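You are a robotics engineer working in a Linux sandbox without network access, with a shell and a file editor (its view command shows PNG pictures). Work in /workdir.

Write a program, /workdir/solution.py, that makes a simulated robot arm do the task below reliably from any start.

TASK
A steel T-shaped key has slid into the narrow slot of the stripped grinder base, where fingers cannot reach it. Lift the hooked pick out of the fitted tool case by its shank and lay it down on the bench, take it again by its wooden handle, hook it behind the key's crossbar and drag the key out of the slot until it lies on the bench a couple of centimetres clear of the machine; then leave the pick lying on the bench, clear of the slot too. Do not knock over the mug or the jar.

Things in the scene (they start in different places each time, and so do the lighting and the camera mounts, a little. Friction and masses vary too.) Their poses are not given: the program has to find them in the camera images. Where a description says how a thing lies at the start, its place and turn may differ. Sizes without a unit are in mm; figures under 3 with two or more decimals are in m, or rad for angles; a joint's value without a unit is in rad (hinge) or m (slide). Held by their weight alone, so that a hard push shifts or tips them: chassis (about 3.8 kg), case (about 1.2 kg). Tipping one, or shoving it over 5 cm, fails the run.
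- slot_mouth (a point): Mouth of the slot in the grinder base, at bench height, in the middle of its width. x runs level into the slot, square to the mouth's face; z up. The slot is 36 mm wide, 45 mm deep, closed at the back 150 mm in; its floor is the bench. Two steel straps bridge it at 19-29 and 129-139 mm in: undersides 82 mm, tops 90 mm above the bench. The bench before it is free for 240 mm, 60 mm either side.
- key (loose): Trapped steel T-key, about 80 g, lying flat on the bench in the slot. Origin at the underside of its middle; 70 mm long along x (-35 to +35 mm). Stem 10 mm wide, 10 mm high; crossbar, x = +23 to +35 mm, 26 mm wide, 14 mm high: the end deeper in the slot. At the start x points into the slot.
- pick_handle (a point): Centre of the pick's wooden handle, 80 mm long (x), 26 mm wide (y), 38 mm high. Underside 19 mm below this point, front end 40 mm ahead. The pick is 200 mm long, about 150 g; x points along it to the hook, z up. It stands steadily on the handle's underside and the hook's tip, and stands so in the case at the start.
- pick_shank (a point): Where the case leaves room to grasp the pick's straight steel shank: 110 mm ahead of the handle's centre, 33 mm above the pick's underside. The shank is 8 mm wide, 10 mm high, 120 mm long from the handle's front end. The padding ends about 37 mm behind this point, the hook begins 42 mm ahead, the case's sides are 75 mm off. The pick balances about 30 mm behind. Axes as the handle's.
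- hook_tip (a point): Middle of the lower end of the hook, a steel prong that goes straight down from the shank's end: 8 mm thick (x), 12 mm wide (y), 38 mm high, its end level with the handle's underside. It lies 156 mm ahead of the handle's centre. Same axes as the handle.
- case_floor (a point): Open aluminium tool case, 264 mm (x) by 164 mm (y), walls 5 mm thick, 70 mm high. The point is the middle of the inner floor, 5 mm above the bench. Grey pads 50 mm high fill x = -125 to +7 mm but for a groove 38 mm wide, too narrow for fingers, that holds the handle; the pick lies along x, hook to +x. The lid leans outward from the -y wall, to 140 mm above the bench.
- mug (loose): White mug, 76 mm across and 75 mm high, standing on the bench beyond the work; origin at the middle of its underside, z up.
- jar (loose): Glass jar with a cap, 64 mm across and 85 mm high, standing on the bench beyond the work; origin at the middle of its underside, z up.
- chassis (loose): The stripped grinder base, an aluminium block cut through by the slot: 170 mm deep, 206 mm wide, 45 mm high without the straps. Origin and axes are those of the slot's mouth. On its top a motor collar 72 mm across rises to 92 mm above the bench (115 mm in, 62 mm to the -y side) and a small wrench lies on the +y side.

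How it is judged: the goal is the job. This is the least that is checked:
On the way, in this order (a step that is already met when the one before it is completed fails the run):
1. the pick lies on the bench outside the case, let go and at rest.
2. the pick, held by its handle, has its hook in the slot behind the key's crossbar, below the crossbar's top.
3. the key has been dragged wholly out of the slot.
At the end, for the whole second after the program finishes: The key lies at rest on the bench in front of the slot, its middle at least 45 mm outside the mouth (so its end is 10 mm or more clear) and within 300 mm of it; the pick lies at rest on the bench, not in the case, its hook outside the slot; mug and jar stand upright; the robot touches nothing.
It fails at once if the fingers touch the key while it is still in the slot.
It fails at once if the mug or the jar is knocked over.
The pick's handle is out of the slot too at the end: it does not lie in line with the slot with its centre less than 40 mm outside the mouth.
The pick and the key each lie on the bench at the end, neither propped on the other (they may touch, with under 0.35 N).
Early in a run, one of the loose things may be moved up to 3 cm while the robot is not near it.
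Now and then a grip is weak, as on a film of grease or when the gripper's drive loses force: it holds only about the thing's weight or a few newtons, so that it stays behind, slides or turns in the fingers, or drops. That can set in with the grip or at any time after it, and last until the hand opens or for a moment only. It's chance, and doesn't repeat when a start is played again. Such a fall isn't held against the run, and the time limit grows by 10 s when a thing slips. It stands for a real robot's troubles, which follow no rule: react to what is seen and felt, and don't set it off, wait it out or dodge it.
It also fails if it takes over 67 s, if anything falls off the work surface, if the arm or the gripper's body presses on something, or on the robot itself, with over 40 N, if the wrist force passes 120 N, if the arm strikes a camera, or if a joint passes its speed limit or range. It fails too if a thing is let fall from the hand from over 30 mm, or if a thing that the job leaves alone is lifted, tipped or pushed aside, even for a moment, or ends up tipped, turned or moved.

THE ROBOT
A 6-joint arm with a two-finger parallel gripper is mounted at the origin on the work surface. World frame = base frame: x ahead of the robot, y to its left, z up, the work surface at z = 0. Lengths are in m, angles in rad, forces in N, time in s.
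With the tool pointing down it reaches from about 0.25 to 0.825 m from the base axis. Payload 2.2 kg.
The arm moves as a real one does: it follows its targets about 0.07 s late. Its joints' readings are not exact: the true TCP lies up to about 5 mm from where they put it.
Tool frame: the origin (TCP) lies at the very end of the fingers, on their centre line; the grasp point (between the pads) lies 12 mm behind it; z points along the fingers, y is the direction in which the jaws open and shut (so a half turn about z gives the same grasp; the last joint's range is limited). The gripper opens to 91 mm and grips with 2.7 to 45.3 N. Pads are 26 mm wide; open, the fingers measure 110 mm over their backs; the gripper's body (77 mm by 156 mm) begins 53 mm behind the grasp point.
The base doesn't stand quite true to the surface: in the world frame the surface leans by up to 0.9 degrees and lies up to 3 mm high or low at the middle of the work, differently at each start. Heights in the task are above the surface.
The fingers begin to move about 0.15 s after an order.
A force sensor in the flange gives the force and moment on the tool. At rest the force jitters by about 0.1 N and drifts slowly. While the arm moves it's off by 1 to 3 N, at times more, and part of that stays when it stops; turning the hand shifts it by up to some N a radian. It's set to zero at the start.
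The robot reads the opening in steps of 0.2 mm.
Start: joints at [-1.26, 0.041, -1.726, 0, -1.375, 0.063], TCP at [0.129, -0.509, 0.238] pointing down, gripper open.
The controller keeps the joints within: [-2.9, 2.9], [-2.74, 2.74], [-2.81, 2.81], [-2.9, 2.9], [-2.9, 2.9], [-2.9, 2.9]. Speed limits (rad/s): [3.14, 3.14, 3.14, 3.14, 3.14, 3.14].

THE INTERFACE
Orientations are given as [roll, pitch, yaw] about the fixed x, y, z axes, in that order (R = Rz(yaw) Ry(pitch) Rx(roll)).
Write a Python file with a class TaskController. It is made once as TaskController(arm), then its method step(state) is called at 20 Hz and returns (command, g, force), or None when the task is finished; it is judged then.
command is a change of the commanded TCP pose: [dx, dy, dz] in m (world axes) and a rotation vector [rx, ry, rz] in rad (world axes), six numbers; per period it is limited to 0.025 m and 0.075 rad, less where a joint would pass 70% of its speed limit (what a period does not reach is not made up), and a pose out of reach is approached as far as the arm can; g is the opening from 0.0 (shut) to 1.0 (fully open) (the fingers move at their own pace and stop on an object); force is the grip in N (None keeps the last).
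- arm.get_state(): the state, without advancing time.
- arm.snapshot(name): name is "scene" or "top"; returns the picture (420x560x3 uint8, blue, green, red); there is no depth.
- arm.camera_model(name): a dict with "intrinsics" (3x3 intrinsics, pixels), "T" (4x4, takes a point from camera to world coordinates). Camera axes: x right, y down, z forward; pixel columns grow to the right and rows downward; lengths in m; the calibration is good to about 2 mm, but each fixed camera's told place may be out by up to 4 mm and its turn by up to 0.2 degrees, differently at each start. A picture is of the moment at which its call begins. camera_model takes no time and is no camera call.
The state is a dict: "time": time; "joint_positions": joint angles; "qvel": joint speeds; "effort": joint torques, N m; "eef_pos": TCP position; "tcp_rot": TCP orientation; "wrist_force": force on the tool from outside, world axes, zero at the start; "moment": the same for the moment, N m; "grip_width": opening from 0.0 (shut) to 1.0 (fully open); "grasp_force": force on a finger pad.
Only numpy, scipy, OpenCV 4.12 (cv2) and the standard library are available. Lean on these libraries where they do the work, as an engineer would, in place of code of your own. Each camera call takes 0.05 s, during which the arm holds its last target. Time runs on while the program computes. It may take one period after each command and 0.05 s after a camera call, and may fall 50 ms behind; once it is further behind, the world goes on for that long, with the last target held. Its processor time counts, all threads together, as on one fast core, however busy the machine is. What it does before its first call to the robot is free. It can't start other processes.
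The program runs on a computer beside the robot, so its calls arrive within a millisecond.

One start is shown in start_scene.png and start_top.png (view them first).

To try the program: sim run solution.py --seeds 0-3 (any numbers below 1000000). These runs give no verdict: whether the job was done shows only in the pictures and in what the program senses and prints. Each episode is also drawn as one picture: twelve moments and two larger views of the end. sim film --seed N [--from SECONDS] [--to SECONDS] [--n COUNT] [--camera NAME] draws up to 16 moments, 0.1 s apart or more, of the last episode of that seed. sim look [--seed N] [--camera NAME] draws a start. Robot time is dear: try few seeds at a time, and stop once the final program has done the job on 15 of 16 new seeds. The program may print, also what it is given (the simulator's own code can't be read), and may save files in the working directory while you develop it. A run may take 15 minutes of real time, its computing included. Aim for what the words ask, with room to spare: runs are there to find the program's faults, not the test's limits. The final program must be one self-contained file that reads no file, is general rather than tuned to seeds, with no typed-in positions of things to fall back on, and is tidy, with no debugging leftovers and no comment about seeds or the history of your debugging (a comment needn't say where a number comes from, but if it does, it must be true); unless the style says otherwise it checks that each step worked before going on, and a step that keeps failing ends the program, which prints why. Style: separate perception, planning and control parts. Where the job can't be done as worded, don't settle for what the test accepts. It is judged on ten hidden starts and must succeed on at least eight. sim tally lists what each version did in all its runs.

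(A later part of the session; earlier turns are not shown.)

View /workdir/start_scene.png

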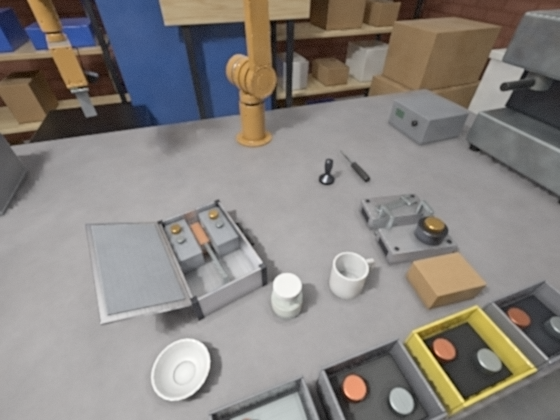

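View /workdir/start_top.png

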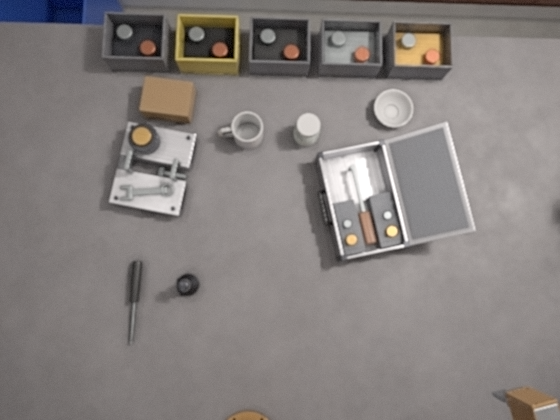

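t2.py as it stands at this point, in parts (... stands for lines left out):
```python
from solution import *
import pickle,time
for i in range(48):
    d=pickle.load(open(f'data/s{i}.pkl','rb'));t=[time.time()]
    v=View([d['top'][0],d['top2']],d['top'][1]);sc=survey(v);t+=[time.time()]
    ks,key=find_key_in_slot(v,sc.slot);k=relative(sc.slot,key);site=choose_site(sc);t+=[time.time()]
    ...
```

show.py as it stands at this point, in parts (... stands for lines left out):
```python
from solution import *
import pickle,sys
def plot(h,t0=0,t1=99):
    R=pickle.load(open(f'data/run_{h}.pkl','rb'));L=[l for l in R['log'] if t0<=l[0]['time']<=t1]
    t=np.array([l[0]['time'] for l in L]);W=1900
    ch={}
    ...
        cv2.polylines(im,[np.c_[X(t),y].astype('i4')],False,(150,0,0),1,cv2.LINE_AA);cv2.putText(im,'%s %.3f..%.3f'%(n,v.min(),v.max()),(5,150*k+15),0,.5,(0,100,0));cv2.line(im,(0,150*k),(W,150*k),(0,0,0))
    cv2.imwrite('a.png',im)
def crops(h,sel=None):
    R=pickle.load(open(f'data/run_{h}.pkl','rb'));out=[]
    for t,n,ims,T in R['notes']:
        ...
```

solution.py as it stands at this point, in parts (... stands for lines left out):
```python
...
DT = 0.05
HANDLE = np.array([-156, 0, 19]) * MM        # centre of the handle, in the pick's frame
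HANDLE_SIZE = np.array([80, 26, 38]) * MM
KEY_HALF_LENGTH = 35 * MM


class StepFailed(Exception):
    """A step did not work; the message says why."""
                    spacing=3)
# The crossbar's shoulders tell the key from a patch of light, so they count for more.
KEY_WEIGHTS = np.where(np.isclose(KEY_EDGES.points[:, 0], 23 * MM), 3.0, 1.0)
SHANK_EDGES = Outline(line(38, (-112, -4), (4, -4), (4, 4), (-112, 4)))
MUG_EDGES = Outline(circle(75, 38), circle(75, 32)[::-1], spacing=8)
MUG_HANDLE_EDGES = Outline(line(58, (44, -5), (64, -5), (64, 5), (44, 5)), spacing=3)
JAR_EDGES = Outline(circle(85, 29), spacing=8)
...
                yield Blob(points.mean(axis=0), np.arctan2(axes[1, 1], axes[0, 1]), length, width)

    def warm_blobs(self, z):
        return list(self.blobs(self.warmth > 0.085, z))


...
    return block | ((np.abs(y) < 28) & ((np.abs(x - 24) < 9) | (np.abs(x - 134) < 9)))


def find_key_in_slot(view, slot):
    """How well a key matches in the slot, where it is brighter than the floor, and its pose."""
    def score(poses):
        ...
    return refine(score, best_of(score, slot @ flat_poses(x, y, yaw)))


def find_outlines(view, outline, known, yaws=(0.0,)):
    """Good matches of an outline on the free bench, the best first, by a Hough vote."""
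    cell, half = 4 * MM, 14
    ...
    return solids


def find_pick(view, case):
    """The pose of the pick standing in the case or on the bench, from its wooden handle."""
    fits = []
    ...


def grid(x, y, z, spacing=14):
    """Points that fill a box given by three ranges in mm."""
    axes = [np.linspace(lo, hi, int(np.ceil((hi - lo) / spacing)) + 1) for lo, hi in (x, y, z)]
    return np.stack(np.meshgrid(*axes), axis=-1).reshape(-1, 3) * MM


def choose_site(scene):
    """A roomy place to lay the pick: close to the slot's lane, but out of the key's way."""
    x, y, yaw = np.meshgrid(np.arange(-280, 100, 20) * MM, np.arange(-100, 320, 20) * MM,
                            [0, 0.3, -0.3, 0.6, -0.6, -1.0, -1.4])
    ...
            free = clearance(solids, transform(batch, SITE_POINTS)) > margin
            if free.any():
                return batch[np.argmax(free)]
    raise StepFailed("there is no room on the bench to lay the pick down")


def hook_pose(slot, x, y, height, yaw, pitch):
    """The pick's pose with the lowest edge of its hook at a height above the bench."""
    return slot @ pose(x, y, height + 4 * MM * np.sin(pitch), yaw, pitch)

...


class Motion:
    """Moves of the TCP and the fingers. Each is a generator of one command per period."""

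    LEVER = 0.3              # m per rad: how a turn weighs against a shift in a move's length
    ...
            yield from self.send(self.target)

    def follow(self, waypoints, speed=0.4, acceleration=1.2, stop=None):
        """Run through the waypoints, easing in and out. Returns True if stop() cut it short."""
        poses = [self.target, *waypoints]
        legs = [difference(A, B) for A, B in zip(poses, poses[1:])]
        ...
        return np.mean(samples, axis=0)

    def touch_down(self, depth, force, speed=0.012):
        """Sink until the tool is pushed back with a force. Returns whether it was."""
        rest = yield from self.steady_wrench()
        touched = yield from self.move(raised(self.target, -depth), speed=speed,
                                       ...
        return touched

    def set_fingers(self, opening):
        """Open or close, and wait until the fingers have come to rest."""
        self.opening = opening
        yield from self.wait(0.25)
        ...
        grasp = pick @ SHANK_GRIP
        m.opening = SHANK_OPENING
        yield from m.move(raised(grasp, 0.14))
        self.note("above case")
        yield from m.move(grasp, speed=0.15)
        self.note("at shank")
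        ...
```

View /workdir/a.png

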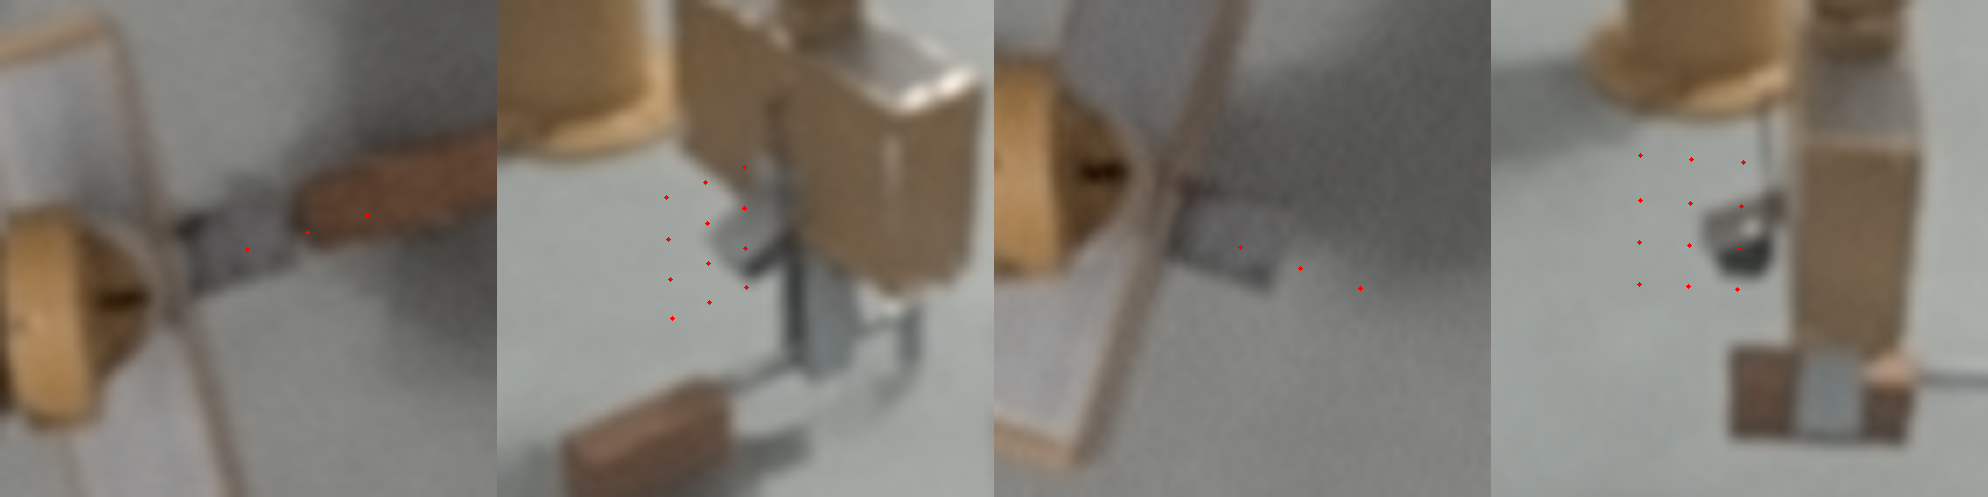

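```bash
cd /workdir; python3 - <<'E'
s=open('p1.py').read()
a=s.index('def find_pick');
s=s[:a]+'''def find_key(scene, pick):
    """The key's pose in the slot's frame, or None if it is not to be seen."""
    view, slot = scene.view, scene.slot

    def seen(poses):
        return ~hidden_by_chassis(view, slot, transform(poses, KEY_EDGES.points))

    def in_slot(poses):      # there the key is brighter than the shaded floor
        weights = seen(poses) * KEY_WEIGHTS
        return (view.edges(KEY_EDGES, poses) * weights).sum(axis=-1) / (weights.sum(axis=-1) + 8)

    def outside(poses):
        edges = view.edges(KEY_EDGES, poses) * seen(poses)
        return np.maximum(edges, -0.6 * edges).mean(axis=-1)

    x, y, yaw = np.meshgrid(np.arange(-5, 112, 2.5) * MM, np.arange(-5, 6, 2.5) * MM, [-0.1, 0, 0.1])
    inner = slot @ flat_poses(x, y, yaw)
    x, y, yaw = np.meshgrid(np.arange(-100, -5, 4) * MM, np.arange(-32, 33, 4) * MM,
                            np.linspace(-0.8, 0.8, 11))
    outer = slot @ flat_poses(x, y, yaw)
    outer = outer[clearance(scene.solids + pick.solids, outer[:, None, :3, 3]) > 8 * MM]
    fits = [refine(score, best_of(score, poses))
            for score, poses in ((in_slot, inner), (outside, outer))]
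    DBG['key'] = [(round(f[0], 2), np.round(relative(slot, f[1])[:2, 3] / MM), round(yaw_of(relative(slot, f[1])), 2)) for f in fits]
    score, key = max(fits, key=lambda fit: fit[0])
    return relative(slot, key) if score > 0.35 else None


DBG = {}


@dataclass
class Pick:
    """Where the pick lies. side is 0 if it stands, else the side (+y or -y) its back is on."""
    centre: np.ndarray       # flat pose of the handle's centre
    side: int = 0

    @property
    def pose(self):
        if self.side:
            return self.centre @ pose(z=HANDLE_SIZE[1] / 2, roll=-self.side * np.pi / 2) @ pose(*-HANDLE)
        return self.centre @ pose(-HANDLE[0])

    @property
    def solids(self):
        return [Solid(self.centre, (-40, 160), (-14, 14), (-50, 38))]


def find_pick(scene):
    """The pick: its wooden handle gives place and heading, its shank the end and the side."""
    view, fits = scene.view, []
    for blob in view.warm_blobs(30 * MM):
        if not (55 * MM < blob.length < 100 * MM and 15 * MM < blob.width < 55 * MM):
            continue
        centre = pose(*blob.centre, yaw=blob.yaw)
        if scene.in_case(centre):
            top = view.on_ray(raised(centre, 30 * MM)[:3, 3], CASE_FLOOR + HANDLE_SIZE[2])
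            flip = abs(wrap(blob.yaw - yaw_of(scene.case))) > np.pi / 2
            return Pick(pose(*top[:2], CASE_FLOOR, blob.yaw + np.pi * flip))
        camera = relative(centre, view.T)[:3, 3]
        slant = abs(camera[1] / camera[2])
        for side, outline in PICK_EDGES.items():
            width, height = HANDLE_SIZE[[2, 1] if side else [1, 2]]
            middle = view.on_ray(raised(centre, 30 * MM)[:3, 3], 0.6 * height)
            turns = blob.yaw + np.add.outer([0, np.pi], np.linspace(-0.05, 0.05, 11))
            poses = flat_poses(*middle[:2], turns)
            scores = np.abs(view.edges(outline, poses)).mean(axis=-1)
            misfit = abs(blob.width - width - height * slant) / HANDLE_SIZE[1]
            fits.append((scores.max() - misfit, Pick(poses[scores.argmax()], side)))
            DBG['pick%d' % side] = np.round([scores.max(), misfit, blob.length / MM, blob.width / MM], 2)
    if not fits:
        raise StepFailed("the pick is not to be seen")
    return max(fits, key=lambda fit: fit[0])[1]


@dataclass
class Scene:
    view: View
    slot: np.ndarray
    case: np.ndarray
    solids: list

    def in_case(self, T):
        return case_solids(self.case)[0].distance(T[:3, 3]) < 0


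def survey(view):
    """The fixtures and everything that the tool has to stay clear of."""
    slot, case = find_chassis(view), find_case(view)
    solids = chassis_solids(slot) + case_solids(case)
    return Scene(view, slot, case, solids + find_bystanders(view, solids))


def case_has_moved(view, case):
    """Compares the case's edges with its known pose; works with the arm over a part of it."""
    def score(poses):
        return np.abs(view.edges(CASE_EDGES, poses, 1.0)).mean(axis=-1)

    x, y = np.meshgrid(*2 * [np.arange(-32, 33, 2) * MM])
    poses = case @ flat_poses(x, y, 0)
    scores, far = score(poses), np.hypot(x, y).ravel() > 6 * MM
    DBG['case'] = np.round([scores[far].max(), scores[~far].max()], 2)
    return scores[far].max() > scores[~far].max() + 0.05
'''
a=s.index('def find_key_in_slot');b=s.index('def find_outlines');s=s[:a]+s[b:]
s=s.replace("SHANK_EDGES = Outline(line(38, (-112, -4), (4, -4), (4, 4), (-112, 4)))\n","""PICK_EDGES = {0: Outline(line(38, (44, -4), (160, -4), (160, 4), (44, 4))),
              **{side: Outline(line(12, (44, 19), (160, 19), (160, -19), (152, -19), (152, 9),
                                    (44, 9)) * [1, side, 1]) for side in (1, -1)}}
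""")
s=s.replace("KEY_HALF_LENGTH = 35 * MM\n","KEY_HALF_LENGTH = 35 * MM\nCASE_FLOOR = 5 * MM\n")
s=s.replace('''        return list(self.blobs(self.warmth > 0.085, z))''','''        """Patches of wood or brass, each cut off at half of its own warmth."""
        peak = cv2.dilate(cv2.blur(self.warmth, (3, 3)), np.ones((7, 7), np.uint8))
        return list(self.blobs((self.warmth > 0.5 * peak) & (peak > 0.085), z))''')
open('p1.py','w').write(s)
E
cat > p2.py <<'E'


# ---------------------------------------------------------------------------- planning

SHANK_GRIP = pose(-60 * MM, 0, 20 * MM, roll=np.pi)      # the TCP in the pick's frame
HANDLE_GRIP = pose(-156 * MM, 0, 14 * MM, roll=np.pi)
SHANK_OPENING, HANDLE_OPENING = 42 * MM, 56 * MM
PASS_HEIGHT = 21 * MM        # of the hook's tip as it passes over the key's crossbar
DRAG_HEIGHT = 3.5 * MM
KEY_GAP = 27 * MM            # how far outside the mouth the key is left


def grid(x, y, z, spacing=14):
    """Points that fill a box given by three ranges in mm."""
    axes = [np.linspace(lo, hi, int(np.ceil((hi - lo) / spacing)) + 1) for lo, hi in (x, y, z)]
    return np.stack(np.meshgrid(*axes), axis=-1).reshape(-1, 3) * MM


PICK_POINTS = np.vstack([grid((-4, 4), (-6, 6), (0, 38), 19),
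                         grid((-116, -8), (-4, 4), (28, 38), 10),
                         grid((-196, -116), (-13, 13), (0, 0)),
                         grid((-116, -116), (-13, 13), (38, 38))])


def hand_points(grip, opening):
    """Points on the fingers and under the gripper's body, with the TCP at the pose grip."""
    back = opening / 2 / MM + 11
    fingers = [grid((-13, 13), (y, y), (-52, 0), 26) for y in (-back, back)]
    body = [grid((-24, 24), (-78, 78), (-65, -65), 20), grid((-56, -56), (-16, 16), (-68, -68), 16)]
    return transform(grip, np.vstack(fingers + body))


BY_HANDLE = np.vstack([PICK_POINTS, hand_points(HANDLE_GRIP, HANDLE_SIZE[1])])
BY_SHANK = np.vstack([PICK_POINTS, hand_points(SHANK_GRIP, 8 * MM)])
SITE_POINTS = np.vstack([PICK_POINTS[PICK_POINTS[:, 2] < 30 * MM],
                         hand_points(HANDLE_GRIP, HANDLE_OPENING),
                         hand_points(SHANK_GRIP, SHANK_OPENING)])


def nearby(solids, points, reach):
    return [solid for solid in solids if solid.distance(points).min() < reach]


def choose_site(scene):
    """A roomy place to lay the pick: close to the slot's lane, but out of the key's way."""
    x, y, yaw = np.meshgrid(np.arange(-280, 100, 20) * MM, np.arange(-100, 320, 20) * MM,
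                            [0, 0.25, -0.25, 0.5, -0.5, -0.9, -1.4])
    sites = scene.slot @ flat_poses(x, y, yaw)
    ends = np.array([[0, 0, 0], HANDLE])
    at = transform(sites, ends)
    cost = np.linalg.norm(at - transform(scene.slot @ pose(-KEY_GAP), ends), axis=-1).sum(axis=-1)
    cost += 0.25 * np.abs(yaw.ravel())
    solids = scene.solids + [Solid(scene.slot, (-105, 0), (-15, 15), (-50, 14))]
    usable = ((at[..., 0] > 0.32) & (np.linalg.norm(at, axis=-1) < 0.72)).all(axis=-1)
    usable &= clearance(solids, at) > 25 * MM
    sites = sites[usable][np.argsort(cost[usable])]
    for margin in 30 * MM, 14 * MM:
        for batch in np.array_split(sites, len(sites) // 40 + 1):
            free = clearance(solids, transform(batch, SITE_POINTS)) > margin
            if free.any():
                return batch[np.argmax(free)]
    raise StepFailed("there is no room on the bench to lay the pick down")


def hook_pose(slot, x, y, height, yaw, pitch):
    """The pick's pose with the lowest edge of its hook at a height above the bench."""
    return slot @ pose(x, y, height + 4 * MM * np.sin(pitch), yaw, pitch)


def plan_stroke(scene, key, overreach):
    """The hook's way in over the key and back out with it, as two lists of the pick's poses.

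    At each station along the slot the pick is swung and tilted no more than it takes to
    keep it and the hand away from the straps and from whatever stands before the mouth.
    The angles are chosen together, by dynamic programming, so that they change smoothly.
    """
    entry = min(-20 * MM, key[0, 3] - KEY_HALF_LENGTH - 18 * MM)
    depth = min(key[0, 3] + KEY_HALF_LENGTH + 4 * MM + overreach, 138 * MM)
    side = key[1, 3] + KEY_HALF_LENGTH * np.sin(yaw_of(key)) / 2
    if depth > 0:
        side = np.clip(side, -2 * MM, 2 * MM)
    stations = [(x, [PASS_HEIGHT]) for x in np.linspace(entry, depth, 7)]
    stations += [(x, [DRAG_HEIGHT]) for x in np.linspace(depth, 4 * MM - KEY_GAP, 7)[1:]]
    for index, height in (0, 0.0), (6, 0.0), (-1, PASS_HEIGHT):
        stations[index][1].append(height)

    yaws, pitches = np.meshgrid(np.radians(np.arange(-12, 13, 4)), np.radians(np.arange(6, 43, 3)))
    angles = np.c_[yaws.ravel(), pitches.ravel()]
    turned = transform(np.array([hook_pose(scene.slot, 0, side, 0, *a) for a in angles]), BY_HANDLE)
    lane = transform(scene.slot, grid((-280, 140), (-80, 80), (0, 0), 40))
    solids = nearby(scene.solids, lane, 50 * MM)
    over_strap = Solid(scene.slot, (19, 29), (-60, 60), (82, 300))
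    change = 15 * ((angles[:, None] - angles) ** 2).sum(axis=-1)
    total, choices = np.zeros(len(angles)), []
    for x, heights in stations:
        cost = 2 * np.abs(angles[:, 0]) + angles[:, 1]
        for height in heights:
            points = turned + x * scene.slot[:3, 0] + [0, 0, height]
            gaps = [solid.distance(points).min(axis=-1) for solid in solids]
            gaps.append(over_strap.distance(points[:, :len(PICK_POINTS)]).min(axis=-1))
            cost = cost + 15 * np.exp(-np.array(gaps) / (3.5 * MM)).sum(axis=0)
        choices.append(np.argmin(total + change, axis=1))
        total = cost + np.min(total + change, axis=1)
    chosen = [np.argmin(total)]
    for choice in choices[:0:-1]:
        chosen.insert(0, choice[chosen[0]])
    way = [hook_pose(scene.slot, x, side, heights[0], *angles[i])
           for (x, heights), i in zip(stations, chosen)]
    return way[:7], [raised(way[6], DRAG_HEIGHT - PASS_HEIGHT)] + way[7:]


def plan_carry(solids, start, goal, points, margin=14 * MM, lowest=15 * MM):
    """Poses that carry the pick as low as is clear, from over the start to over the goal."""
    delta = difference(start, goal)
    count = int(max(np.linalg.norm(delta[:3]), 0.2 * np.linalg.norm(delta[3:])) / 0.02) + 3
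    way = np.array([displaced(start, share * delta) for share in np.linspace(0, 1, count)])
    way[:, 2, 3] = 0
    heights = np.arange(lowest, 0.125, 6 * MM)
    cloud = transform(way, points)
    solids = nearby(solids, cloud * [1, 1, 0], margin) or solids[:1]
    ends = clearance(solids, transform(np.array([start, goal]), points))
    wanted = np.interp(np.arange(count), [0, 2, count - 3, count - 1],
                       np.clip([ends[0] - MM, margin, margin, ends[1] - MM], None, margin))
    gaps = np.array([clearance(solids, cloud + [0, 0, height]) for height in heights])
    needed = heights[np.argmax(np.minimum(gaps, wanted), axis=0)]
    needed[[0, -1]] = np.maximum(needed[[0, -1]], [start[2, 3], goal[2, 3]])
    steps = np.abs(np.subtract.outer(np.arange(count), np.arange(count)))
    way[:, 2, 3] = (needed - 0.02 * np.maximum(steps - 1, 0)).max(axis=1)
    return list(way)


# ----------------------------------------------------------------------------- control

MAX_OPENING = 91 * MM
GRIP_FORCE = 45.0
CLEAR_HEIGHT = 0.13          # of the TCP, for the empty hand to pass over things
PARKED = pose(0.22, -0.2, 0.19, yaw=0.6, roll=np.pi)     # out of the top camera's way
MAX_FAILURES = 4


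class PickLost(StepFailed):
    """The pick is no longer between the fingers."""


class Motion:
    """Moves of the TCP and the fingers. Each is a generator of one command per period."""

    LEVER = 0.35             # m per rad: how a turn weighs against a shift in a move's length
    BUMP = 16.0              # N of sudden force that stop a move

    def __init__(self, state):
        self.state = state
        self.target = self.measured
        self.opening = MAX_OPENING
        self.held_width = None
        self.trend = self.wrench

    @property
    def measured(self):
        roll, pitch, yaw = self.state["tcp_rot"]
        return pose(*self.state["eef_pos"], yaw, pitch, roll)

    @property
    def width(self):
        return self.state["grip_width"] * MAX_OPENING

    @property
    def wrench(self):
        return np.r_[self.state["wrist_force"], self.state["moment"]]

    @property
    def jolt(self):
        """The wrench less its slow trend, which the sensor's offset follows."""
        return self.wrench - self.trend

    def send(self, target):
        delta = difference(self.target, target)
        delta /= max(1, np.linalg.norm(delta[:3]) / 0.025, np.linalg.norm(delta[3:]) / 0.075)
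        self.target = displaced(self.target, delta)
        self.trend = self.trend + 0.15 * self.jolt
        yield delta, self.opening / MAX_OPENING, GRIP_FORCE
        if self.held_width and self.width < self.held_width / 2:
            self.held_width = None
            raise PickLost("the pick slipped out of the fingers")

    def wait(self, seconds):
        for _ in range(round(seconds / DT)):
            yield from self.send(self.target)

    def follow(self, waypoints, speed=0.4, acceleration=1.2, stop=None):
        """Run through the waypoints, easing in and out. Returns True if stop() cut it short."""
        poses = [self.target, *waypoints]
        legs = [difference(A, B) for A, B in zip(poses, poses[1:])]
        lengths = [max(np.linalg.norm(d[:3]), self.LEVER * np.linalg.norm(d[3:]), 1e-6)
                   for d in legs]
        marks = np.r_[0, np.cumsum(lengths)]
        speed = min(speed, np.sqrt(marks[-1] * acceleration))
        rates = np.convolve(np.ones(int(np.ceil(marks[-1] / speed / DT))),
                            np.hanning(int(np.ceil(speed / acceleration / DT)) + 2)[1:-1])
        for along in np.cumsum(rates) / rates.sum() * marks[-1]:
            i = min(np.searchsorted(marks, along), len(legs)) - 1
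            previous = self.target
            yield from self.send(displaced(poses[i], legs[i] * (along - marks[i]) / lengths[i]))
            step = difference(previous, self.target)
            if stop and stop():
                yield from self.send(displaced(self.target, -2 * step))
                return True
            if np.linalg.norm(self.jolt[:3]) > self.BUMP and self.jolt[:3] @ step[:3] < 0:
                yield from self.send(displaced(self.target, -3 * step))
                raise StepFailed("the tool ran into something")
        return False

    def move(self, goal, **options):
        return (yield from self.follow([goal], **options))

    def steady_wrench(self):
        yield from self.wait(0.15)
        samples = []
        for _ in range(3):
            yield from self.wait(DT)
            samples.append(self.wrench)
        return np.mean(samples, axis=0)

    def press_down(self, depth, force, speed):
        """Sink until the tool is pushed back with a force. Returns whether it was."""
        rest = yield from self.steady_wrench()
        return (yield from self.move(raised(self.target, -depth), speed=speed,
                                     stop=lambda: self.wrench[2] - rest[2] > force))

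    def feel_with_hook(self, depth):
        """Sink until the hook's load shows in the moment. Returns how far, or None."""
        rest, start = (yield from self.steady_wrench()), self.target
        touched = yield from self.move(
            raised(start, -depth), speed=0.02,
            stop=lambda: (self.wrench - rest)[3:] @ start[:3, 1] > 0.17)
        return start[2, 3] - self.target[2, 3] if touched else None

    def set_fingers(self, opening):
        """Open or close, and wait until the fingers have come to rest."""
        self.opening, self.held_width = opening, None
        yield from self.wait(0.25)
        for _ in range(30):
            before = self.width
            yield from self.wait(DT)
            if abs(self.width - before) < 0.3 * MM:
                break

    def grip(self, least, most):
        yield from self.set_fingers(0)
        if not least < self.width < most:
            raise StepFailed(f"the fingers closed to {self.width / MM:.0f} mm, not on the pick")
        self.held_width = self.width


class TaskController:
    def __init__(self, arm):
        self.arm = arm
        self.motion = None
        self.script = self.run()
        self.laid = None             # where the arm put the pick, until the camera has seen it
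        self.offset = np.zeros(3)    # from where the camera sees a thing to where the arm finds it
        self.overreach = 10 * MM     # how far behind the crossbar the hook is lowered

    def step(self, state):
        self.motion = self.motion or Motion(state)
        self.motion.state = state
        return next(self.script, None)

    def look(self, camera="top", frames=2):
        return View([self.arm.snapshot(camera) for _ in range(frames)],
                    self.arm.camera_model(camera))

    def note(self, name):
        pass

    def run(self):
        """Look, do the step that the scene calls for, get out of the way, and look again."""
        failures = 0
        for _ in range(2 * MAX_FAILURES):
            try:
                scene = survey(self.look())
                pick = find_pick(scene)
                self.calibrate(pick)
                if scene.in_case(pick.centre):
                    yield from self.fetch_pick(scene, pick)
                else:
                    key = find_key(scene, pick)
                    print(DBG)
                    if key is None:
                        raise StepFailed("the key is not to be seen")
                    if transform(key, KEY_EDGES.points)[:, 0].max() < -15 * MM:
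                        print("Done: the key is out and the pick lies on the bench.")
                        return
                    yield from self.extract_key(scene, pick, key)
            except StepFailed as failure:
                failures += 1
                print(f"At {self.motion.state['time']:.1f} s: {failure}.")
                self.note("failed")
            yield from self.withdraw()
            if failures == MAX_FAILURES:
                break
        print("Giving up: the steps keep failing.")

    def calibrate(self, pick):
        """The fingers centre the pick, so a pick just laid shows the camera's sideways error."""
        if self.laid is not None and not pick.side:
            error = relative(self.laid, pick.pose)
            sideways = transform(error, HANDLE[None])[0, 1]
            print('calib', np.round(transform(error, HANDLE[None])[0] / MM - HANDLE / MM, 1), round(np.degrees(yaw_of(error)), 1))
            if abs(sideways) < 12 * MM and abs(yaw_of(error)) < 0.06:
                self.offset = -sideways * self.laid[:3, 1]
                self.offset[2] = np.clip(self.laid[2, 3], -7 * MM, 7 * MM) / 2
        self.laid = None

    def tool(self, pick_pose, grip):
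        """The TCP's target for a pose of the pick as the camera would see it."""
        return displaced(pick_pose @ grip, self.offset)

    def withdraw(self):
        """Let go and take the hand out of the picture."""
        m = self.motion
        if m.opening == 0:
            yield from m.set_fingers(m.width + 24 * MM)
        for _ in range(2):
            try:
                up = raised(m.target, max(CLEAR_HEIGHT - m.target[2, 3], 0))
                yield from m.move(up)
                yield from m.move(PARKED, speed=0.45)
                return
            except StepFailed as failure:
                print(f"While withdrawing: {failure}.")

    def reach(self, grasp, opening):
        """Bring the open hand down on a grasp that lies under it."""
        m = self.motion
        m.opening = opening
        yield from m.move(raised(grasp, 40 * MM), speed=0.25)
        if (yield from m.move(grasp, speed=0.07, stop=lambda: m.jolt[2] > 7)):
            raise StepFailed("the fingers came down on something")

    def lay_down(self, site, grip):
        """Lower the held pick on the site until the bench bears it, and let go."""
        m = self.motion
        low = raised(self.tool(site, grip), 9 * MM)
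        for _ in range(6):
            if not (yield from m.move(low, speed=0.08, stop=lambda: m.jolt[2] > 8)):
                break
            # A pick that has turned in the fingers lands on one end: draw it out flat.
            along = (1 if grip is SHANK_GRIP else -1) * 10 * MM * site[:3, 0]
            low = displaced(low, along)
            yield from m.move(displaced(m.target, along), speed=0.1)
        if not (yield from m.press_down(24 * MM, 5.0, speed=0.012)):
            raise StepFailed("the bench was not felt under the pick")
        self.laid = m.target @ np.linalg.inv(grip)
        self.note("laid")
        yield from m.set_fingers(m.width + 30 * MM)

    def fetch_pick(self, scene, pick):
        """Lift the pick out of the case by its shank and lay it on the bench."""
        m = self.motion
        grasp = self.tool(pick.pose, SHANK_GRIP)
        m.opening = SHANK_OPENING
        yield from m.move(raised(grasp, 0.14))
        view = self.look()
        if case_has_moved(view, scene.case):
            raise StepFailed("the case has been moved")
        slot = find_chassis(view)
        fixtures = chassis_solids(slot) + case_solids(scene.case)
        scene = Scene(view, slot, scene.case, fixtures + find_bystanders(view, fixtures))
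        site = choose_site(scene)
        lifted = raised(pick.pose, 80 * MM)
        way = plan_carry(scene.solids, lifted, raised(site, 20 * MM), BY_SHANK, lowest=22 * MM)
        yield from self.reach(grasp, SHANK_OPENING)
        yield from m.grip(6 * MM, 14 * MM)
        self.note("gripped")
        way = [self.tool(T, SHANK_GRIP) for T in way]
        yield from m.move(way[0], speed=0.2)
        if (yield from m.follow(way[1:], speed=0.3, stop=lambda: abs(m.jolt[5]) > 0.25)):
            print("SNAG")
        yield from self.lay_down(site, SHANK_GRIP)

    def extract_key(self, scene, pick, key):
        """Take the pick by its handle, drag the key out with it, and lay it down again."""
        m = self.motion
        site = choose_site(scene)
        way_in, way_out = plan_stroke(scene, key, self.overreach)
        approach = plan_carry(scene.solids, pick.pose, way_in[0], BY_HANDLE)
        grasp = self.tool(pick.pose, HANDLE_GRIP)
        m.opening = HANDLE_OPENING
        yield from m.move(raised(grasp, CLEAR_HEIGHT - 14 * MM))
        yield from self.reach(grasp, HANDLE_OPENING)
        yield from m.grip(23 * MM, 29 * MM)
        self.note("gripped")
        yield from m.move(self.tool(approach[0], HANDLE_GRIP), speed=0.15)
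        yield from m.follow([self.tool(T, HANDLE_GRIP) for T in approach[1:] + way_in[:1]], speed=0.2)
        try:
            yield from self.stroke(way_in, way_out)
        except PickLost:
            raise
        except StepFailed:
            yield from self.back_out(way_in)
            yield from self.put_away(scene, site)
            raise
        yield from self.put_away(scene, site)

    def stroke(self, way_in, way_out):
        """Pass the hook in over the key, lower it behind the crossbar, and draw it out."""
        m = self.motion

        def targets(way, floor):
            return [raised(self.tool(T, HANDLE_GRIP), floor) for T in way]

        floor = yield from self.find_floor(0.0, 9 * MM)
        self.note("entry %.1f" % (floor / MM))
        yield from m.move(targets(way_in, floor)[0], speed=0.1)
        yield from m.follow(targets(way_in[1:], floor), speed=0.11)
        floor = yield from self.find_floor(floor, 6 * MM)
        self.note("in %.1f" % (floor / MM))
        yield from m.follow(targets(way_out, floor), speed=0.06)
        self.note("dragged")
        release = displaced(m.target, 4 * MM * way_out[-1][:3, 0] * [1, 1, 0])
        yield from m.follow([release, raised(release, PASS_HEIGHT - DRAG_HEIGHT)], speed=0.08)

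    def find_floor(self, expected, tolerance):
        """The bench's height as the hook feels it from its passing height.

        If it is not where expected, the pick has turned in the fingers or lies on the key.
        """
        sunk = yield from self.motion.feel_with_hook(PASS_HEIGHT + tolerance + 3 * MM)
        if sunk is None:
            raise StepFailed("the hook does not feel the bench: the pick is loose in the fingers")
        if sunk < PASS_HEIGHT - tolerance:
            self.overreach += 3 * MM
            raise StepFailed(f"the hook touched down {(PASS_HEIGHT - sunk) / MM:.0f} mm too high")
        return expected + PASS_HEIGHT - sunk

    def back_out(self, way_in):
        """Take the hook out of the slot the way it went in."""
        m = self.motion
        way = [self.tool(T, HANDLE_GRIP) for T in way_in]
        nearest = np.argmin([np.linalg.norm(T[:2, 3] - m.target[:2, 3]) for T in way])
        yield from m.follow(way[nearest::-1], speed=0.12)

    def put_away(self, scene, site):
        m = self.motion
        start = displaced(m.target, -self.offset) @ np.linalg.inv(HANDLE_GRIP)
        way = plan_carry(scene.solids, start, raised(site, PASS_HEIGHT), BY_HANDLE,
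                         lowest=PASS_HEIGHT)
        yield from m.follow([self.tool(T, HANDLE_GRIP) for T in way], speed=0.18)
        yield from self.lay_down(site, HANDLE_GRIP)
E
cat > t2.py <<'E'
from solution import *
import pickle,time
for i in range(48):
    d=pickle.load(open(f'data/s{i}.pkl','rb'));t=[time.time()]
    v=View([d['top'][0],d['top2']],d['top'][1]);sc=survey(v);t+=[time.time()]
    pk=find_pick(sc);k=find_key(sc,pk);t+=[time.time()];site=choose_site(sc);t+=[time.time()]
    wi,wo=plan_stroke(sc,k,.010);t+=[time.time()]
    c=plan_carry(sc.solids,site,wi[0],BY_HANDLE);c0=plan_carry(sc.solids,raised(pk.pose,.08),raised(site,.02),BY_SHANK,lowest=.022);t+=[time.time()]
    s=relative(sc.slot,site);h=relative(sc.case,pk.centre)
    an=np.array([Rotation.from_matrix(relative(sc.slot,T)[:3,:3]).as_euler('xyz',degrees=True)[1:] for T in wi+wo[1:]]).round().astype(int)
    print(i,np.round([*h[:2,3]*1e3,np.degrees(yaw_of(h))]),[f[0] for f in DBG['key']].__repr__().replace('np.float64',''),int(k[0,3]*1e3),'site',np.round(s[:2,3]*1e3),'%.1f'%yaw_of(s),'p',an[::2,0],'y',an[::2,1],'clr %.0f %.0f %.0f %.0f'%tuple(1e3*clearance(sc.solids,transform(np.array(w),P)).min() for w,P in((wi,BY_HANDLE),(wo,BY_HANDLE),(c,BY_HANDLE),(c0,BY_SHANK))),'h %.0f %.0f'%(max(T[2,3] for T in c)*1e3,max(T[2,3] for T in c0)*1e3),np.round(np.diff(t).sum(),2))
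for h in('4a788e','713cc4'):
  R=pickle.load(open(f'data/run_{h}.pkl','rb'))
  for t,n,ims,T in R['notes']:
    v=View([ims['top'][0]],ims['top'][1])
    if n in('parked','end'):
        sc=survey(v);pk=find_pick(sc);k=find_key(sc,pk);print(n,pk.side,DBG)
    if n=='above case':
        print(case_has_moved(v,find_case(View([R['views'][0][2]],R['views'][0][3]))),DBG['case'])
E
cat p1.py p2.py > solution.py; cat solution.py tail.py > dev.py; OMP_NUM_THREADS=1 python3 t2.py
```

```text
0 [-67.  -1.  -0.] [(0.73), (0.38)] 56 site [-40.  80.] -0.0 p [6 6 6 6 6 6 6] y [0 0 0 0 0 0 0] clr 10 6 16 17 h 21 88 0.42
1 [-74.   0.   0.] [(0.59), (0.37)] 46 site [-40.  80.] -0.2 p [30 21  6  6 12 24 30] y [0 0 0 0 0 0 0] clr 11 11 16 17 h 51 88 0.41
2 [-66.  -0.  -1.] [(0.71), (0.39)] 53 site [-40.  80.] 0.0 p [6 6 6 6 6 6 6] y [0 0 0 0 0 0 0] clr 10 9 16 17 h 21 88 0.37
3 [-66.  -1.   1.] [(0.72), (0.39)] 55 site [-40.  80.] -0.2 p [6 6 6 6 6 6 6] y [0 0 0 0 0 0 0] clr 12 9 16 17 h 21 88 0.39
4 [-72.  -5.   2.] [(0.62), (0.31)] 53 site [-60.  80.] -0.0 p [6 6 6 6 6 6 6] y [0 0 0 0 0 0 0] clr 10 10 17 17 h 21 88 0.39
5 [-68.  -1.   0.] [(0.68), (0.42)] 44 site [-20. 140.] 0.2 p [6 6 6 6 9 9 9] y [0 0 0 0 0 0 0] clr 12 12 14 17 h 27 88 0.4
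6 [-74.  -0.  -0.] [(0.73), (0.3)] 59 site [-60.  80.] -0.0 p [6 6 6 6 6 6 6] y [0 0 0 0 0 0 0] clr 8 5 17 17 h 21 88 0.41
7 [-66.   1.   1.] [(0.7), (0.41)] 47 site [-100.  -60.] 0.0 p [6 6 6 6 6 6 6] y [0 0 0 0 0 0 0] clr 10 10 16 17 h 21 88 0.41
8 [-68.  -6.  -1.] [(0.75), (0.23)] 57 site [-40.  80.] 0.0 p [6 6 6 6 6 6 6] y [0 0 0 0 0 0 0] clr 10 6 17 17 h 21 88 0.44
9 [-70.  -2.  -0.] [(0.65), (0.45)] 55 site [-40.  80.] -0.0 p [6 6 6 6 9 9 6] y [0 0 0 0 0 0 0] clr 10 8 16 15 h 21 88 0.41
10 [-70.  -0.   1.] [(0.58), (0.38)] 51 site [-20. 140.] 0.0 p [ 6  6  6  9  9  9 12] y [-12   0  -4  -4  -4   0 -12] clr 9 9 14 17 h 45 88 0.42
11 [-72.  -2.   2.] [(0.72), (0.44)] 43 site [-40. -80.] -0.0 p [12  9  9 12 21 18 12] y [0 0 0 0 0 0 0] clr 6 11 15 17 h 22 88 0.41
12 [-68.  -0.  -0.] [(0.75), (0.32)] 46 site [-40.  80.] -0.0 p [6 6 6 6 6 6 6] y [0 0 0 0 0 0 0] clr 11 11 17 17 h 21 88 0.43
13 [-68.  -1.   0.] [(0.76), (0.34)] 43 site [-40. -80.] 0.0 p [6 6 6 6 6 6 6] y [0 0 0 0 0 0 0] clr 10 10 16 17 h 21 88 0.39
14 [-69.  -1.   1.] [(0.73), (0.36)] 53 site [-60.  80.] -0.0 p [6 6 6 6 6 6 6] y [0 0 0 0 0 0 0] clr 11 10 17 17 h 21 88 0.38
15 [-70.  -1.   0.] [(0.68), (0.34)] 52 site [-40.  80.] 0.0 p [6 6 6 6 6 6 6] y [0 0 0 0 0 0 0] clr 11 11 17 16 h 21 88 0.39
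16 [-68.  -1.  -1.] [(0.58), (0.31)] 51 site [-40.  80.] -0.0 p [6 6 6 6 6 6 6] y [0 0 0 0 0 0 0] clr 11 11 17 16 h 21 88 0.39
17 [-72.   0.   1.] [(0.7), (0.39)] 47 site [-40.  80.] 0.0 p [6 6 6 6 6 6 6] y [0 0 0 0 0 0 0] clr 11 11 17 17 h 21 88 0.4
18 [-72.  -1.   2.] [(0.74), (0.32)] 59 site [-100.  -60.] 0.0 p [6 6 6 6 6 6 6] y [0 0 0 0 0 0 0] clr 8 5 17 17 h 21 88 0.38
19 [-69.  -2.  -1.] [(0.73), (0.25)] 46 site [-40.  80.] 0.0 p [6 6 6 6 6 6 6] y [0 0 0 0 0 0 0] clr 11 11 17 17 h 21 88 0.41
20 [-69.  -4.  -1.] [(0.74), (0.27)] 48 site [-40.  80.] -0.0 p [6 6 6 6 6 6 6] y [0 0 0 0 0 0 0] clr 12 12 17 15 h 21 88 0.39
21 [-69.  -2.   0.] [(0.7), (0.35)] 53 site [-40.  80.] 0.0 p [6 6 6 6 6 6 6] y [0 0 0 0 0 0 0] clr 11 10 17 17 h 21 88 0.39
22 [-69.  -1.   1.] [(0.68), (0.36)] 51 site [-20. 140.] 0.0 p [9 6 6 6 9 9 9] y [0 0 0 0 0 0 0] clr 11 11 14 17 h 45 88 0.39
23 [-69.  -2.   1.] [(0.72), (0.38)] 52 site [-60. -80.] 0.0 p [ 6  6  6  6  9 12 12] y [8 0 0 0 0 0 0] clr 10 10 16 17 h 21 88 0.39
24 [-70.   0.   0.] [(0.77), (0.43)] 53 site [-40.  80.] 0.0 p [6 6 6 6 6 6 6] y [0 0 0 0 0 0 0] clr 12 10 17 17 h 21 88 0.38
25 [-64.  -1.  -0.] [(0.62), (0.25)] 41 site [-40.  80.] -0.3 p [6 6 6 6 6 6 6] y [0 0 0 0 0 0 0] clr 12 12 16 16 h 21 88 0.4
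26 [-73.  -1.   0.] [(0.65), (0.21)] 56 site [-40.  80.] -0.3 p [33 21  9  6 15 27 33] y [0 0 0 0 0 0 0] clr 11 8 15 17 h 51 88 0.4
27 [-68.  -1.  -1.] [(0.74), (0.33)] 59 site [ 20. 200.] -0.3 p [27 15  6  6 12 21 27] y [0 0 0 0 0 0 0] clr 8 7 18 17 h 111 88 0.43
28 [-71.  -1.  -1.] [(0.75), (0.34)] 42 site [-40.  80.] -0.0 p [9 6 6 6 9 9 9] y [0 0 0 0 0 0 0] clr 12 12 15 17 h 22 88 0.39
29 [-66.  -2.   1.] [(0.77), (0.38)] 44 site [  0. 140.] 0.0 p [6 6 6 6 6 6 6] y [0 0 0 0 0 0 0] clr 10 10 15 17 h 75 88 0.41
30 [-68.  -1.  -0.] [(0.74), (0.21)] 54 site [-40. -80.] -0.0 p [6 6 6 6 6 6 6] y [0 0 0 0 0 0 0] clr 11 9 16 17 h 21 88 0.4
31 [-74.  -2.  -1.] [(0.71), (0.3)] 54 site [-40.  80.] -0.0 p [6 6 6 6 6 6 6] y [0 0 0 0 0 0 0] clr 10 10 17 17 h 21 88 0.41
32 [-69.  -1.  -0.] [(0.76), (0.45)] 55 site [-40. -80.] 0.0 p [ 6  6  6  9 12  9  6] y [0 0 0 4 0 0 0] clr 8 9 16 17 h 21 88 0.42
33 [-68.  -2.   1.] [(0.67), (0.32)] 52 site [-40.  80.] 0.0 p [9 6 6 6 6 6 6] y [0 0 0 0 0 0 0] clr 11 11 15 17 h 22 88 0.41
34 [-66.  -2.   0.] [(0.7), (0.28)] 51 site [-40.  80.] -0.0 p [6 6 6 6 6 6 6] y [0 0 0 0 0 0 0] clr 10 10 16 17 h 21 88 0.39
35 [-74.  -1.   0.] [(0.68), (0.47)] 44 site [  0. 140.] 0.0 p [ 6  6 12  9 24 15  6] y [-8 -8 -8 -4 -4 -4 -4] clr 10 9 15 17 h 75 88 0.4
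36 [-67.  -1.   0.] [(0.76), (0.35)] 54 site [-40. -80.] 0.0 p [6 6 6 6 6 6 6] y [0 0 0 0 0 0 0] clr 10 8 16 17 h 21 88 0.39
37 [-67.  -2.  -0.] [(0.54), (0.34)] 48 site [-40.  80.] -0.0 p [6 6 6 6 6 6 6] y [0 0 0 0 0 0 0] clr 11 11 17 17 h 21 88 0.38
38 [-69.  -4.  -1.] [(0.74), (0.29)] 59 site [-40.  80.] 0.0 p [6 6 6 6 6 6 6] y [0 0 0 0 0 0 0] clr 8 7 17 17 h 21 88 0.39
39 [-68.  -1.  -2.] [(0.76), (0.37)] 51 site [-40.  80.] -0.0 p [6 6 6 6 9 9 6] y [ 0  0  0  0  0  0 -4] clr 12 12 17 15 h 21 88 0.4
40 [-69.  -1.  -0.] [(0.63), (0.38)] 54 site [-40.  80.] -0.0 p [6 6 6 6 9 9 6] y [0 0 0 0 0 0 0] clr 10 8 16 17 h 21 88 0.39
41 [-67.  -3.   0.] [(0.72), (0.3)] 57 site [-40.  80.] -0.0 p [6 6 6 6 6 6 6] y [0 0 0 0 0 0 0] clr 10 8 17 17 h 21 88 0.4
42 [-70.  -1.  -1.] [(0.56), (0.32)] 42 site [  0. 140.] -0.0 p [27 24 12  6 21 33 36] y [-12   0   0   0   0   0  -4] clr 10 10 16 17 h 75 88 0.4
43 [-73.  -1.   1.] [(0.57), (0.47)] 51 site [-40.  80.] 0.0 p [6 6 6 6 6 6 6] y [0 0 0 0 0 0 0] clr 11 11 17 17 h 21 88 0.4
44 [-67.  -1.  -1.] [(0.76), (0.39)] 44 site [ -40. -100.] -0.3 p [6 6 6 6 6 6 6] y [0 0 0 0 0 0 0] clr 10 10 16 17 h 21 88 0.39
45 [-70.  -1.   0.] [(0.62), (0.41)] 51 site [-40.  80.] 0.0 p [6 6 6 6 6 6 6] y [0 0 0 0 0 0 0] clr 11 11 17 17 h 21 88 0.39
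46 [-75.  -1.   1.] [(0.72), (0.28)] 58 site [-40.  80.] -0.0 p [9 6 6 6 6 6 9] y [-8  0  0  0  0  0 -8] clr 9 8 14 15 h 22 88 0.4
47 [-69.  -0.   1.] [(0.75), (0.39)] 59 site [-40. -80.] 0.0 p [6 6 6 6 6 6 6] y [0 0 0 0 0 0 0] clr 8 5 17 17 h 21 88 0.4
False [0.58 0.62]
parked 0 {'key': [(np.float64(0.72), array([57.,  3.]), np.float64(0.03)), (np.float64(0.36), array([-11., -26.]), np.float64(0.82))], 'case': array([0.58, 0.62]), 'pick0': array([ 0.32,  0.58, 84.83, 21.23]), 'pick1': array([ 0.22,  0.92, 84.83, 21.23]), 'pick-1': array([ 0.21,  0.92, 84.83, 21.23])}
end 0 {'key': [(np.float64(0.22), array([92., -5.]), np.float64(-0.01)), (np.float64(0.77), array([-58.,   2.]), np.float64(-0.0))], 'case': array([0.58, 0.62]), 'pick0': array([ 0.31,  0.58, 84.43, 21.2 ]), 'pick1': array([ 0.22,  0.92, 84.43, 21.2 ]), 'pick-1': array([ 0.21,  0.92, 84.43, 21.2 ])}
False [0.57 0.57]
parked 0 {'key': [(np.float64(0.59), array([46., -1.]), np.float64(-0.0)), (np.float64(0.39), array([ -1., -27.]), np.float64(0.79))], 'case': array([0.57, 0.57]), 'pick0': array([8.000e-02, 8.000e-02, 8.592e+01, 2.838e+01]), 'pick1': array([7.000e-02, 3.800e-01, 8.592e+01, 2.838e+01]), 'pick-1': array([6.000e-02, 3.800e-01, 8.592e+01, 2.838e+01])}
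end 0 {'key': [(np.float64(0.27), array([96., -6.]), np.float64(0.18)), (np.float64(0.78), array([-61.,  -0.]), np.float64(0.0))], 'case': array([0.57, 0.57]), 'pick0': array([7.000e-01, 2.000e-02, 7.871e+01, 2.916e+01]), 'pick1': array([ 0.39,  0.41, 78.71, 29.16]), 'pick-1': array([ 0.57,  0.41, 78.71, 29.16])}
```

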